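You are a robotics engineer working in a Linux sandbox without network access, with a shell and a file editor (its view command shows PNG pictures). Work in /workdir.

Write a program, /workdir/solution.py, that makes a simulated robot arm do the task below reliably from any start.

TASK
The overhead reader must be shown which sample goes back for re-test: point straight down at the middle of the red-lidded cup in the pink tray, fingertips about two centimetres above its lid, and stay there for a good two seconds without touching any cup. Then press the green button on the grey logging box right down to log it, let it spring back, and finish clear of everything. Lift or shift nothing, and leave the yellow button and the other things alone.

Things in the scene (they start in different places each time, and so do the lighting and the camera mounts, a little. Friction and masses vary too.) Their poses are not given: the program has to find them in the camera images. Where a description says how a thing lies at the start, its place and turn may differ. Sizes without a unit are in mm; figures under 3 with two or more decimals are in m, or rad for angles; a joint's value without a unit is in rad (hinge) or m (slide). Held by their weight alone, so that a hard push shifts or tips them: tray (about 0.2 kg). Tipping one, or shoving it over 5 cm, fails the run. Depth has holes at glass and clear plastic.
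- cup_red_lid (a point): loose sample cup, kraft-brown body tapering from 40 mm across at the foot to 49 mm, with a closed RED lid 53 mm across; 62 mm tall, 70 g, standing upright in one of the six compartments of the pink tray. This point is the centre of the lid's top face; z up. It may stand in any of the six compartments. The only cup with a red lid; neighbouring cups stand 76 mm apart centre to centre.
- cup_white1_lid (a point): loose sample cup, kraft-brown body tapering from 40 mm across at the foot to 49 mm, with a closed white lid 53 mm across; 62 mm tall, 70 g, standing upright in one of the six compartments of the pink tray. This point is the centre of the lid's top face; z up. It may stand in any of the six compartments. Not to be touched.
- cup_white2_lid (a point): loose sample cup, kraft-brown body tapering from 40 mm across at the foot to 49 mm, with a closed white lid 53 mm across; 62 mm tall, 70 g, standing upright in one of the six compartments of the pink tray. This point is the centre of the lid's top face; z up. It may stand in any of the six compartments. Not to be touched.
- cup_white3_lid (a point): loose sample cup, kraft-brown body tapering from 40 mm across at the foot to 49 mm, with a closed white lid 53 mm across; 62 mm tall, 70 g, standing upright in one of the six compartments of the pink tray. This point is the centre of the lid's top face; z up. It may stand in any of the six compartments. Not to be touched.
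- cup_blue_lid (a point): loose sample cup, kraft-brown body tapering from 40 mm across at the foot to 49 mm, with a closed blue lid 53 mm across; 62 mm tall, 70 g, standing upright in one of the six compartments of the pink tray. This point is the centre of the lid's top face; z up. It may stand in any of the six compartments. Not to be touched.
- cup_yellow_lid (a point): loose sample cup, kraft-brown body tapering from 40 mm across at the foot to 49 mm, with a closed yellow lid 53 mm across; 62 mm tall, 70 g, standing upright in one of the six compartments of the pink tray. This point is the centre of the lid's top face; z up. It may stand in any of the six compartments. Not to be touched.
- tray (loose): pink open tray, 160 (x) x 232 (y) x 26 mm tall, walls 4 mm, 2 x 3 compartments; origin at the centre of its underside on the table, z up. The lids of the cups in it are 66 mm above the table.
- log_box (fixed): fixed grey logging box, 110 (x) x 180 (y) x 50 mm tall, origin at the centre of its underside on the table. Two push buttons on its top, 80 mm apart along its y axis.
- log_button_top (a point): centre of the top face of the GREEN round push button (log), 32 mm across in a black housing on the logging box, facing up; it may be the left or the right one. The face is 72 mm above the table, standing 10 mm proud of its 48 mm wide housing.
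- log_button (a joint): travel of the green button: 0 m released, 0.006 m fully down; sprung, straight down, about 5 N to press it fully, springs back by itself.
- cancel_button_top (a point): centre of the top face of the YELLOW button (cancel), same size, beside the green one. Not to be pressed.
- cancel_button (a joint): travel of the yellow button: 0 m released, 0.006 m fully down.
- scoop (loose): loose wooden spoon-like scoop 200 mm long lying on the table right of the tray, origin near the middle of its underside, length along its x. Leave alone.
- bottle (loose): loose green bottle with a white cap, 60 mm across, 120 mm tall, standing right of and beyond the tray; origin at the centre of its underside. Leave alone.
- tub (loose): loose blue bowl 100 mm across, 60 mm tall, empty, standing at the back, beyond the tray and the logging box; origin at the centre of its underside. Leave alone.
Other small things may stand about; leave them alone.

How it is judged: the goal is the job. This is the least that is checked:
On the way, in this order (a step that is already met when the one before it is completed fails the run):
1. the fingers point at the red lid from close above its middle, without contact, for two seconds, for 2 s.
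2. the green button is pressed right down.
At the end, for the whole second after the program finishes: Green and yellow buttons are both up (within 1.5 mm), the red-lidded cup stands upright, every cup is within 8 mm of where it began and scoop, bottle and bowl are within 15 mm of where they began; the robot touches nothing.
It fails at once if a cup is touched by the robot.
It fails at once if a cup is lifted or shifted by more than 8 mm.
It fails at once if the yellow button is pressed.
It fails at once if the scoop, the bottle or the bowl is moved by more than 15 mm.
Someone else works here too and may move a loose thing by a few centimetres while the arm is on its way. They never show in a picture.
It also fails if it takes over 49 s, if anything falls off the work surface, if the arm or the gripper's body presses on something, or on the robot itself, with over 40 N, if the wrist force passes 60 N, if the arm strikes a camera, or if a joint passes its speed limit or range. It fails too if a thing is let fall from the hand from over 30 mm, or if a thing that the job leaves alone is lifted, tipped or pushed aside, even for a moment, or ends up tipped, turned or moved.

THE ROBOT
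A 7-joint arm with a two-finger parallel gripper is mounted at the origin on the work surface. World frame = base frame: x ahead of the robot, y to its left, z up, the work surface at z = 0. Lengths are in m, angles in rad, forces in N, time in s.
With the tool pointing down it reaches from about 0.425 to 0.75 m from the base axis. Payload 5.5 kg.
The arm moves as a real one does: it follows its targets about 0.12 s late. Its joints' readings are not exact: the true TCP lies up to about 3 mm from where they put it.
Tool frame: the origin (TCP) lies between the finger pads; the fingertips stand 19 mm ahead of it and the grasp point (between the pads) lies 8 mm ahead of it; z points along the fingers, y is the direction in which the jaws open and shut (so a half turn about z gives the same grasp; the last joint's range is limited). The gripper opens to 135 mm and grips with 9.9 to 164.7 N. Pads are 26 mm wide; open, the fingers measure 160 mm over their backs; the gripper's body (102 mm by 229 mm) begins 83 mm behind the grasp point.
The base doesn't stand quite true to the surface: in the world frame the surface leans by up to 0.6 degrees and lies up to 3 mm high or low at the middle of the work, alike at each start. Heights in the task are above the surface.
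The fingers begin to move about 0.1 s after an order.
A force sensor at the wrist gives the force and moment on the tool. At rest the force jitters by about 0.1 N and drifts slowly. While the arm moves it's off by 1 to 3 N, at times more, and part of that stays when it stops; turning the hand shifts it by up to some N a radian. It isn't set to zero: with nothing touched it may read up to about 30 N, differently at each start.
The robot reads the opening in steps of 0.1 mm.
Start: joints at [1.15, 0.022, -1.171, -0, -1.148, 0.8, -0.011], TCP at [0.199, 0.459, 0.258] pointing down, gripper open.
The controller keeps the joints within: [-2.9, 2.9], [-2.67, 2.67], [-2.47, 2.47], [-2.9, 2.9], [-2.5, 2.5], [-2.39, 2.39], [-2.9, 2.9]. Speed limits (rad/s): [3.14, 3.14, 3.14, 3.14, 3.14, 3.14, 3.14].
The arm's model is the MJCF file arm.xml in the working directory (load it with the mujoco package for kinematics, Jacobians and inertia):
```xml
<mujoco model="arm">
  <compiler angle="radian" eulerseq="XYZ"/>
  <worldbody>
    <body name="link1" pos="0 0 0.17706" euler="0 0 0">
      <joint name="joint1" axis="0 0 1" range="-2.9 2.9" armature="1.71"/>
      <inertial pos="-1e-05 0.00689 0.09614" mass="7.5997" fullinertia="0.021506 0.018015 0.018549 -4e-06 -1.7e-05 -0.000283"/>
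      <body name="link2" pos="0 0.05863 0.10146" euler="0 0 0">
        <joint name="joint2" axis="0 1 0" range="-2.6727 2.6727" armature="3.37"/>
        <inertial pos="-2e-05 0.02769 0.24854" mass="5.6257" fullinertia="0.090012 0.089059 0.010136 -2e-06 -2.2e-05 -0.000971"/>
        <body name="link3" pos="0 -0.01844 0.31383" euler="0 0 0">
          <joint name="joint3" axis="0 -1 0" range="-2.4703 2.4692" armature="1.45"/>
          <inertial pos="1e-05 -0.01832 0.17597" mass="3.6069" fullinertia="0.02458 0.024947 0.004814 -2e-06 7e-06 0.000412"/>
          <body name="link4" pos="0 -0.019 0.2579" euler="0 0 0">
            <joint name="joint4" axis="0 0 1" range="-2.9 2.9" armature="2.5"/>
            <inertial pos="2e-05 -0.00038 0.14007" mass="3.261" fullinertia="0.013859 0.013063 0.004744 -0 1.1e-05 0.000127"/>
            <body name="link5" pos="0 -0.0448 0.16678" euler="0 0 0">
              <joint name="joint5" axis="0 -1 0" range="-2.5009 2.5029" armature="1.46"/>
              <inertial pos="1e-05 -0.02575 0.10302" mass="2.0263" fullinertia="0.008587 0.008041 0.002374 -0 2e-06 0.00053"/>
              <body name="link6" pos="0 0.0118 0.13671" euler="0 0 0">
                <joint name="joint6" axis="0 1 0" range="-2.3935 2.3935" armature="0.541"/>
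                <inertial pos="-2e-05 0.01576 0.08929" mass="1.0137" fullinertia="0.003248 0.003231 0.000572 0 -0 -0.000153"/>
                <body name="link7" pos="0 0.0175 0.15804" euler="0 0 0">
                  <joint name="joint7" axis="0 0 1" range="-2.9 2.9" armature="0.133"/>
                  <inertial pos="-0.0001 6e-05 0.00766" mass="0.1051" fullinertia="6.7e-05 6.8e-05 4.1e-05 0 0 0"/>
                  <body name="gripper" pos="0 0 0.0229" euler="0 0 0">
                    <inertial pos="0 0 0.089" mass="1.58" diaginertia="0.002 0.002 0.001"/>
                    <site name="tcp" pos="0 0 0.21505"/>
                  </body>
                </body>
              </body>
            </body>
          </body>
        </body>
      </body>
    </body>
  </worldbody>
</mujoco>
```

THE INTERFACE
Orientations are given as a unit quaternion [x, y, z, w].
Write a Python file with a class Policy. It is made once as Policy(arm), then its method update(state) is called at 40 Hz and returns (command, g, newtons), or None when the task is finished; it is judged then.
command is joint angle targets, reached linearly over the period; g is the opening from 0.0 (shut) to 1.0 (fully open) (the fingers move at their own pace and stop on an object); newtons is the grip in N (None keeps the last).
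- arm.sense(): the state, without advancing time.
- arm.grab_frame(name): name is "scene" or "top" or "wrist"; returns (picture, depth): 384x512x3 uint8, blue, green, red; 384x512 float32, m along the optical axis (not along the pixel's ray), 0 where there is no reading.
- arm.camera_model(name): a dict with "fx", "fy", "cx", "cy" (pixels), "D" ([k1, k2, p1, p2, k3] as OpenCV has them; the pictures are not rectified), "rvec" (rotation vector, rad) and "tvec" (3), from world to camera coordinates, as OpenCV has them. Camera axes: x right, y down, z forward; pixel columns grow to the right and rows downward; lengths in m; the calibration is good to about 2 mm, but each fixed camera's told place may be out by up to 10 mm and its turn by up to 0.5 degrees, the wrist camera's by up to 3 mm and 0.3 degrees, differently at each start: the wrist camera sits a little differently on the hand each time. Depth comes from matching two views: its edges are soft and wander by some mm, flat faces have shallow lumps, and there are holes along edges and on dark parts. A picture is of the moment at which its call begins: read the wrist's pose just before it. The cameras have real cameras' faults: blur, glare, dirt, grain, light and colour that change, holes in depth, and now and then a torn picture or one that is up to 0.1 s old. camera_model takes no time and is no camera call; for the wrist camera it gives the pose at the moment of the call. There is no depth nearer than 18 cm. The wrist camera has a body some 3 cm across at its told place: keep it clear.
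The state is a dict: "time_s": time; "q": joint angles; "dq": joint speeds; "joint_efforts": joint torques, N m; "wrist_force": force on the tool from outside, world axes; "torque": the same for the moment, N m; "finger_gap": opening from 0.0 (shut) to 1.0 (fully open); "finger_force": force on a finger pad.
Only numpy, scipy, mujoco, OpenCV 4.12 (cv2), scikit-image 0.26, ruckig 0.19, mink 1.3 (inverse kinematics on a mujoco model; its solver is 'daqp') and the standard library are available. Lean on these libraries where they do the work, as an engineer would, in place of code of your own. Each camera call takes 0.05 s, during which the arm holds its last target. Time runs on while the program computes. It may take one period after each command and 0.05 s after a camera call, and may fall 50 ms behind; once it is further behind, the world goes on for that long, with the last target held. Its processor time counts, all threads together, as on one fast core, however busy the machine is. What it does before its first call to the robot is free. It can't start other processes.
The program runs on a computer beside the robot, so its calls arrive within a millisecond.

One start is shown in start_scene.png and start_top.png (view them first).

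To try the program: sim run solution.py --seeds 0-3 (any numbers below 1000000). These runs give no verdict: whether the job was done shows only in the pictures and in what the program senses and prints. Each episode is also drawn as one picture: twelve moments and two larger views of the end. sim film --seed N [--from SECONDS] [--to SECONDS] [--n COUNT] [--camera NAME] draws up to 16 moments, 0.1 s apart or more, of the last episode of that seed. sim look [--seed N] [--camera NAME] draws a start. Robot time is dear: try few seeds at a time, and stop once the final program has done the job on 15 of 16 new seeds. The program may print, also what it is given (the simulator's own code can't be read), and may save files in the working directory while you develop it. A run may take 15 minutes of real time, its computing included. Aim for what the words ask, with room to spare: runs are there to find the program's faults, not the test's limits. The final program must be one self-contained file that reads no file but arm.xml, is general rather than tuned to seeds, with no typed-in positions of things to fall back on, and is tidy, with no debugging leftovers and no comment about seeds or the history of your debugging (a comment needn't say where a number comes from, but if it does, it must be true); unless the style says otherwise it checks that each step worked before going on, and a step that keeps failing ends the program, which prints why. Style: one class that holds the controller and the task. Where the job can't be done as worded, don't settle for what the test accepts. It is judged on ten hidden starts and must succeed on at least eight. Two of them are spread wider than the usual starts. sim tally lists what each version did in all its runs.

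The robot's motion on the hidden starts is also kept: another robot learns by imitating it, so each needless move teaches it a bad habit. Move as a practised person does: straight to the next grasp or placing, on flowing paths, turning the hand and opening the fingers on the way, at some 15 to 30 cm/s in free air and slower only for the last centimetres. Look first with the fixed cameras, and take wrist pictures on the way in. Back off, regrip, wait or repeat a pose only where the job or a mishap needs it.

View /workdir/start_scene.png

View /workdir/start_top.png

```bash
cd /workdir; ls -la; cat arm.xml | head -5; sim --help; sim run --help; sim look --help; sim film --help; nproc
```

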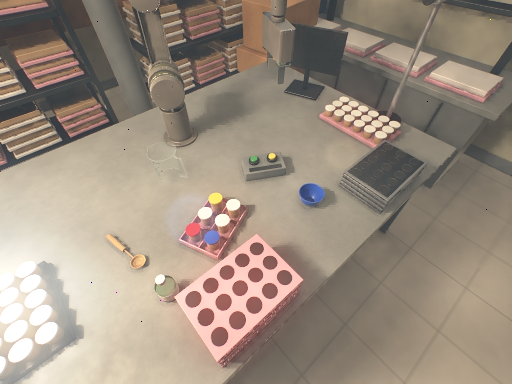

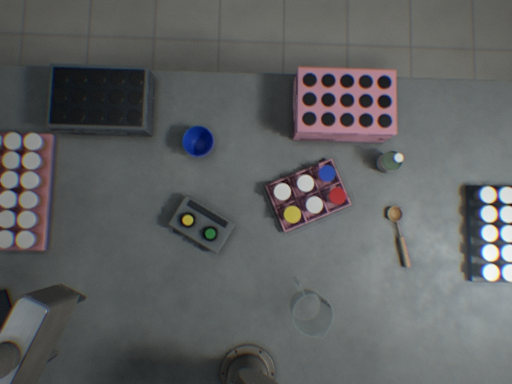

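```text
total 500
drwxr-xr-x  3 agent agent   4096 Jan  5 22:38 .
drwxr-xr-x 23 root  root    4096 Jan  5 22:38 ..
-rw-r--r--  1 agent agent   2418 Jan  1  1970 arm.xml
drwxr-xr-x  2 agent agent   4096 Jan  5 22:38 pics
-rw-r--r--  1 agent agent 242286 Jan  1  1970 start_scene.png
-rw-r--r--  1 agent agent 248829 Jan  1  1970 start_top.png
<mujoco model="arm">
  <compiler angle="radian" eulerseq="XYZ"/>
  <worldbody>
    <body name="link1" pos="0 0 0.17706" euler="0 0 0">
      <joint name="joint1" axis="0 0 1" range="-2.9 2.9" armature="1.71"/>
usage: sim [-h] {run,look,film,tally} ...

positional arguments:
  {run,look,film,tally}

options:
  -h, --help            show this help message and exit
usage: sim run [-h] [--seeds SEEDS] [--film] program

positional arguments:
  program

options:
  -h, --help     show this help message and exit
  --seeds SEEDS
  --film
usage: sim look [-h] [--seed SEED] [--camera CAMERA]

options:
  -h, --help       show this help message and exit
  --seed SEED
  --camera CAMERA
usage: sim film [-h] [--seed SEED] [--from START] [--to STOP] [--n N]
                [--camera CAMERA]

options:
  -h, --help       show this help message and exit
  --seed SEED
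  --from START
  --to STOP
  --n N
  --camera CAMERA
4
```

```bash
cd /workdir; mkdir -p data; cat > probe.py <<'E'
import numpy as np, pickle, os, time
class Policy:
    def __init__(s, arm): s.arm=arm
    def update(s, st):
        d={'st':st}
        for n in ('top','scene','wrist'):
            m=s.arm.camera_model(n); d[n]=(m,[s.arm.grab_frame(n) for _ in range(2)])
        f='data/p_%d.pkl'%time.time_ns()
        pickle.dump(d,open(f,'wb')); print(f, st, [d[n][0] for n in ('top','scene','wrist')])
        return None
E
sim run probe.py --seeds 0-7; ls data pics
```

```text
seed 0: ran (1.6 s)
  peaks (forces smoothed over 0.04 s; joint_speed as a share of its limit): {'wrist_N': 0.04, 'joint_speed': 0.0}
  printed:
    data/p_1799188719137817592.pkl {'time_s': 0.0, 'q': array([ 1.14957352e+00,  2.29649684e-02, -1.17152461e+00,  8.49142304e-05,
           -1.14814568e+00,  8.00130564e-01, -1.13511240e-02]), 'dq': array([-0.00085957, -0.00044667, -0.00102014, -0.00025734,  0.00047768,
            0.00130182,  0.00019034]), 'joint_efforts': array([-2.30841221e-02, -4.07109142e+01,  3.97142198e+01, -1.73394827e+00,
            5.65847718e+00,  3.32070070e-02,  5.62641042e-02]), 'wrist_force': array([  8.33076209,  16.1847616 , -27.12051294]), 'torque': array([ 0.72245238, -0.08488351,  0.16945253]), 'finger_force': 0.0, 'finger_gap': 0.9995708789582717} [{'fx': 369.456, 'fy': 369.456, 'cx': 255.5, 'cy': 191.5, 'D': array([-0.,  0.,  0.,  0.,  0.]), 'rvec': array([ 2.14895624, -2.17130304,  0.12387293]), 'tvec': array([-0.00667151,  0.58049524,  1.14577179])}, {'fx': 263.6088888888889, 'fy': 263.6088888888889, 'cx': 255.5, 'cy': 191.5, 'D': array([-0.0091,  0.0116,  0.    ,  0.    ,  0.    ]), 'rvec': array([ 2.25070779,  1.06847921, -0.37241094]), 'tvec': array([-0.35751139, -0.29096278,  1.36996125])}, {'fx': 346.20799999999997, 'fy': 350.0586666666667, 'cx': 255.5, 'cy': 191.5, 'D': array([-0.07659,  0.06   ,  0.     ,  0.     ,  0.     ]), 'rvec': array([-0.62027958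, -2.98905906, -0.43173477]), 'tvec': array([-1.02430413e-04, -5.15352810e-01,  2.97625316e-01])}]
seed 1: ran (1.6 s)
  peaks (forces smoothed over 0.04 s; joint_speed as a share of its limit): {'wrist_N': 0.04, 'joint_speed': 0.0}
  printed:
    data/p_1799188719180836963.pkl {'time_s': 0.0, 'q': array([ 1.14960494e+00,  2.29937567e-02, -1.17156842e+00,  5.36462923e-05,
           -1.14813681e+00,  8.00213652e-01, -1.14132135e-02]), 'dq': array([-7.12061454e-04, -7.20541802e-05,  9.04394290e-04,  6.15310344e-04,
            6.04306000e-04,  5.36135167e-04,  4.79335072e-04]), 'joint_efforts': array([-1.48868986e-02, -4.06499191e+01,  3.97435424e+01, -1.66134039e+00,
            5.71281087e+00,  5.66334096e-02,  5.53090846e-02]), 'wrist_force': array([  2.45798475, -15.30603261,  -6.9900623 ]), 'torque': array([ 0.0149156 , -0.09572523,  0.19932349]), 'finger_force': 0.0, 'finger_gap': 0.9995708789582717} [{'fx': 369.456, 'fy': 369.456, 'cx': 255.5, 'cy': 191.5, 'D': array([-0.,  0.,  0.,  0.,  0.]), 'rvec': array([ 2.12963805, -2.17385287,  0.12634041]), 'tvec': array([0.01846263, 0.57111463, 1.1606584 ])}, {'fx': 263.6088888888889, 'fy': 263.6088888888889, 'cx': 255.5, 'cy': 191.5, 'D': array([-0.0091,  0.0116,  0.    ,  0.    ,  0.    ]), 'rvec': array([ 2.22965633,  1.02694252, -0.37004639]), 'tvec': array([-0.37756662, -0.27914146,  1.35043352])}, {'fx': 346.20799999999997, 'fy': 350.0586666666667, 'cx': 255.5, 'cy': 191.5, 'D': array([-0.07659,  0.06   ,  0.     ,  0.     ,  0.     ]), 'rvec': array([-0.62027958, -2.98905906, -0.43173477]), 'tvec': array([-1.00002125e-04, -5.15352676e-01,  2.97625802e-01])}]
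seed 2: ran (1.6 s)
  peaks (forces smoothed over 0.04 s; joint_speed as a share of its limit): {'wrist_N': 0.04, 'joint_speed': 0.0}
  printed:
    data/p_1799188718956308532.pkl {'time_s': 0.0, 'q': array([ 1.14964722e+00,  2.29948319e-02, -1.17154822e+00,  8.19849073e-05,
           -1.14817098e+00,  8.00238853e-01, -1.13922788e-02]), 'dq': array([ 7.77972903e-04,  3.30416629e-04,  4.19788851e-04, -9.92736171e-04,
            4.79781615e-04,  2.14348654e-05,  1.67520910e-04]), 'joint_efforts': array([-2.41844976e-02, -4.07059057e+01,  3.96523804e+01, -1.73461358e+00,
            5.67518745e+00,  3.73466595e-02, -9.71177045e-03]), 'wrist_force': array([ -0.62132253,  -5.93398554, -23.24125834]), 'torque': array([-0.1279597 , -0.31027485,  0.08140275]), 'finger_force': 0.0, 'finger_gap': 0.9995708789582717} [{'fx': 369.456, 'fy': 369.456, 'cx': 255.5, 'cy': 191.5, 'D': array([-0.,  0.,  0.,  0.,  0.]), 'rvec': array([ 2.18338231, -2.15059715,  0.15579153]), 'tvec': array([-0.01960519,  0.58378929,  1.17030938])}, {'fx': 263.6088888888889, 'fy': 263.6088888888889, 'cx': 255.5, 'cy': 191.5, 'D': array([-0.0091,  0.0116,  0.    ,  0.    ,  0.    ]), 'rvec': array([ 2.25421373,  1.07571074, -0.39273768]), 'tvec': array([-0.35313481, -0.31032125,  1.36668505])}, {'fx': 346.20799999999997, 'fy': 350.0586666666667, 'cx': 255.5, 'cy': 191.5, 'D': array([-0.07659,  0.06   ,  0.     ,  0.     ,  0.     ]), 'rvec': array([-0.62027958, -2.98905906, -0.43173477]), 'tvec': array([-9.73038736e-05, -5.15354440e-01,  2.97625925e-01])}]
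seed 3: ran (1.6 s)
  peaks (forces smoothed over 0.04 s; joint_speed as a share of its limit): {'wrist_N': 0.04, 'joint_speed': 0.0}
  printed:
    data/p_1799188718839564579.pkl {'time_s': 0.0, 'q': array([ 1.14961675e+00,  2.29891797e-02, -1.17157959e+00,  7.84150718e-05,
           -1.14809453e+00,  8.00197100e-01, -1.13823735e-02]), 'dq': array([ 2.51430105e-04,  5.29501368e-04, -3.83790509e-04, -7.57872224e-04,
           -8.92781910e-06, -8.43312840e-04,  3.59748452e-05]), 'joint_efforts': array([ 3.77414563e-02, -4.06798586e+01,  3.96842253e+01, -1.79031755e+00,
            5.67360169e+00,  7.27497626e-02,  6.80390287e-02]), 'wrist_force': array([ 7.60178839, -0.09704113,  0.58007041]), 'torque': array([-0.00736084, -0.09711762,  0.04712629]), 'finger_force': 0.0, 'finger_gap': 0.9995708789582717} [{'fx': 369.456, 'fy': 369.456, 'cx': 255.5, 'cy': 191.5, 'D': array([-0.,  0.,  0.,  0.,  0.]), 'rvec': array([ 2.19400225, -2.14401671,  0.08706734]), 'tvec': array([-0.00205351,  0.55868982,  1.18730332])}, {'fx': 263.6088888888889, 'fy': 263.6088888888889, 'cx': 255.5, 'cy': 191.5, 'D': array([-0.0091,  0.0116,  0.    ,  0.    ,  0.    ]), 'rvec': array([ 2.25153527,  1.07335712, -0.38352234]), 'tvec': array([-0.35210531, -0.31561593,  1.37156768])}, {'fx': 346.20799999999997, 'fy': 350.0586666666667, 'cx': 255.5, 'cy': 191.5, 'D': array([-0.07659,  0.06   ,  0.     ,  0.     ,  0.     ]), 'rvec': array([-0.62027958, -2.98905906, -0.43173477]), 'tvec': array([-1.00971462e-04, -5.15352731e-01,  2.97625607e-01])}]
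seed 4: ran (1.6 s)
  peaks (forces smoothed over 0.04 s; joint_speed as a share of its limit): {'wrist_N': 0.04, 'joint_speed': 0.0}
  printed:
    data/p_1799188724327508454.pkl {'time_s': 0.0, 'q': array([ 1.14961234e+00,  2.29950791e-02, -1.17155709e+00,  1.03602960e-04,
           -1.14813025e+00,  8.00194959e-01, -1.14505409e-02]), 'dq': array([-1.42492004e-04, -4.76853050e-04, -6.47822189e-04, -1.94390227e-05,
            3.77950630e-04, -4.31612797e-04,  3.33594264e-05]), 'joint_efforts': array([-2.29533666e-03, -4.07552693e+01,  3.96619357e+01, -1.72342779e+00,
            5.64585425e+00,  1.17645504e-01, -2.44878326e-02]), 'wrist_force': array([-18.84375131,  -1.51558196,  -5.73471128]), 'torque': array([-0.10134205,  0.5545502 ,  0.2227703 ]), 'finger_force': 0.0, 'finger_gap': 0.9995708789582717} [{'fx': 369.456, 'fy': 369.456, 'cx': 255.5, 'cy': 191.5, 'D': array([-0.,  0.,  0.,  0.,  0.]), 'rvec': array([ 2.15404724, -2.13665888,  0.11707541]), 'tvec': array([0.00354774, 0.57631778, 1.16068962])}, {'fx': 263.6088888888889, 'fy': 263.6088888888889, 'cx': 255.5, 'cy': 191.5, 'D': array([-0.0091,  0.0116,  0.    ,  0.    ,  0.    ]), 'rvec': array([ 2.22445235,  1.0723429 , -0.40588323]), 'tvec': array([-0.35336281, -0.26418784,  1.37459436])}, {'fx': 346.20799999999997, 'fy': 350.0586666666667, 'cx': 255.5, 'cy': 191.5, 'D': array([-0.07659,  0.06   ,  0.     ,  0.     ,  0.     ]), 'rvec': array([-0.62027958, -2.98905906, -0.43173477]), 'tvec': array([-9.98366091e-05, -5.15352325e-01,  2.97625912e-01])}]
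seed 5: ran (1.6 s)
  peaks (forces smoothed over 0.04 s; joint_speed as a share of its limit): {'wrist_N': 0.04, 'joint_speed': 0.0}
  printed:
    data/p_1799188724940557152.pkl {'time_s': 0.0, 'q': array([ 1.14961912e+00,  2.29617709e-02, -1.17156526e+00,  3.05112158e-05,
           -1.14812429e+00,  8.00155488e-01, -1.14600551e-02]), 'dq': array([-0.00034561, -0.00092307,  0.00012202, -0.00027307,  0.00043571,
           -0.00150179, -0.00055149]), 'joint_efforts': array([ 2.31455785e-02, -4.07700840e+01,  3.97178387e+01, -1.81839325e+00,
            5.63484753e+00,  2.21986184e-02,  8.11552938e-02]), 'wrist_force': array([  3.77558305, -19.06270587,  -3.70131561]), 'torque': array([-1.20043358, -0.0825389 , -0.78536506]), 'finger_force': 0.0, 'finger_gap': 0.9995708789582717} [{'fx': 369.456, 'fy': 369.456, 'cx': 255.5, 'cy': 191.5, 'D': array([-0.,  0.,  0.,  0.,  0.]), 'rvec': array([ 2.14974448, -2.18914911,  0.13773298]), 'tvec': array([8.10568787e-04, 5.66707622e-01, 1.15750226e+00])}, {'fx': 263.6088888888889, 'fy': 263.6088888888889, 'cx': 255.5, 'cy': 191.5, 'D': array([-0.0091,  0.0116,  0.    ,  0.    ,  0.    ]), 'rvec': array([ 2.24332376,  1.0638316 , -0.36572804]), 'tvec': array([-0.36515145, -0.3021526 ,  1.36495972])}, {'fx': 346.20799999999997, 'fy': 350.0586666666667, 'cx': 255.5, 'cy': 191.5, 'D': array([-0.07659,  0.06   ,  0.     ,  0.     ,  0.     ]), 'rvec': array([-0.62027958, -2.98905906, -0.43173477]), 'tvec': array([-9.88790675e-05, -5.15354435e-01,  2.97625624e-01])}]
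seed 6: ran (1.6 s)
  peaks (forces smoothed over 0.04 s; joint_speed as a share of its limit): {'wrist_N': 0.04, 'joint_speed': 0.0}
  printed:
    data/p_1799188724756899811.pkl {'time_s': 0.0, 'q': array([ 1.14957070e+00,  2.29566114e-02, -1.17156639e+00,  6.49387322e-05,
           -1.14818142e+00,  8.00233432e-01, -1.14057046e-02]), 'dq': array([ 2.15658819e-04, -5.55820695e-04, -5.06622367e-04,  5.51741542e-05,
            1.96381424e-04, -4.93241723e-04,  1.28887607e-04]), 'joint_efforts': array([ 4.94314928e-02, -4.06530798e+01,  3.97168229e+01, -1.72300632e+00,
            5.60789534e+00,  6.86119493e-02,  1.27234755e-02]), 'wrist_force': array([-8.51986968, 21.48295654,  2.40574931]), 'torque': array([ 0.71636701,  0.29430112, -0.09041618]), 'finger_force': 0.0, 'finger_gap': 0.9995708789582717} [{'fx': 369.456, 'fy': 369.456, 'cx': 255.5, 'cy': 191.5, 'D': array([-0.,  0.,  0.,  0.,  0.]), 'rvec': array([ 2.18421502, -2.15324027,  0.11078775]), 'tvec': array([-0.02419784,  0.57966951,  1.16613976])}, {'fx': 263.6088888888889, 'fy': 263.6088888888889, 'cx': 255.5, 'cy': 191.5, 'D': array([-0.0091,  0.0116,  0.    ,  0.    ,  0.    ]), 'rvec': array([ 2.24803997,  1.05043235, -0.36908797]), 'tvec': array([-0.37275477, -0.28366032,  1.36509107])}, {'fx': 346.20799999999997, 'fy': 350.0586666666667, 'cx': 255.5, 'cy': 191.5, 'D': array([-0.07659,  0.06   ,  0.     ,  0.     ,  0.     ]), 'rvec': array([-0.62027958, -2.98905906, -0.43173477]), 'tvec': array([-1.00379708e-04, -5.15352449e-01,  2.97625782e-01])}]
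seed 7: ran (1.6 s)
  peaks (forces smoothed over 0.04 s; joint_speed as a share of its limit): {'wrist_N': 0.04, 'joint_speed': 0.0}
  printed:
    data/p_1799188725476254536.pkl {'time_s': 0.0, 'q': array([ 1.14958221e+00,  2.29961505e-02, -1.17157308e+00,  1.84479555e-05,
           -1.14813000e+00,  8.00165661e-01, -1.14073558e-02]), 'dq': array([ 1.94822773e-04,  5.96392421e-05,  6.43076138e-04, -8.35450402e-04,
            3.62788883e-04,  1.65087909e-04, -3.44386309e-04]), 'joint_efforts': array([ 1.02071830e-01, -4.07482000e+01,  3.96153786e+01, -1.66656175e+00,
            5.64136954e+00, -3.23689722e-02,  6.07471171e-02]), 'wrist_force': array([  4.50412631, -15.09809353,   1.69241541]), 'torque': array([-0.3721203 , -0.10647003,  0.00861026]), 'finger_force': 0.0, 'finger_gap': 0.9995708789582717} [{'fx': 369.456, 'fy': 369.456, 'cx': 255.5, 'cy': 191.5, 'D': array([-0.,  0.,  0.,  0.,  0.]), 'rvec': array([ 2.17568043, -2.11043784,  0.12225267]), 'tvec': array([-0.00622409,  0.57295656,  1.14259343])}, {'fx': 263.6088888888889, 'fy': 263.6088888888889, 'cx': 255.5, 'cy': 191.5, 'D': array([-0.0091,  0.0116,  0.    ,  0.    ,  0.    ]), 'rvec': array([ 2.26636481,  1.00365648, -0.38641412]), 'tvec': array([-0.37189098, -0.28279528,  1.34057834])}, {'fx': 346.20799999999997, 'fy': 350.0586666666667, 'cx': 255.5, 'cy': 191.5, 'D': array([-0.07659,  0.06   ,  0.     ,  0.     ,  0.     ]), 'rvec': array([-0.62027958, -2.98905906, -0.43173477]), 'tvec': array([-9.82054648e-05, -5.15351146e-01,  2.97626489e-01])}]
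8 run
data:
p_1799188718839564579.pkl
p_1799188718956308532.pkl
p_1799188719137817592.pkl
p_1799188719180836963.pkl
p_1799188724327508454.pkl
p_1799188724756899811.pkl
p_1799188724940557152.pkl
p_1799188725476254536.pkl

pics:
```

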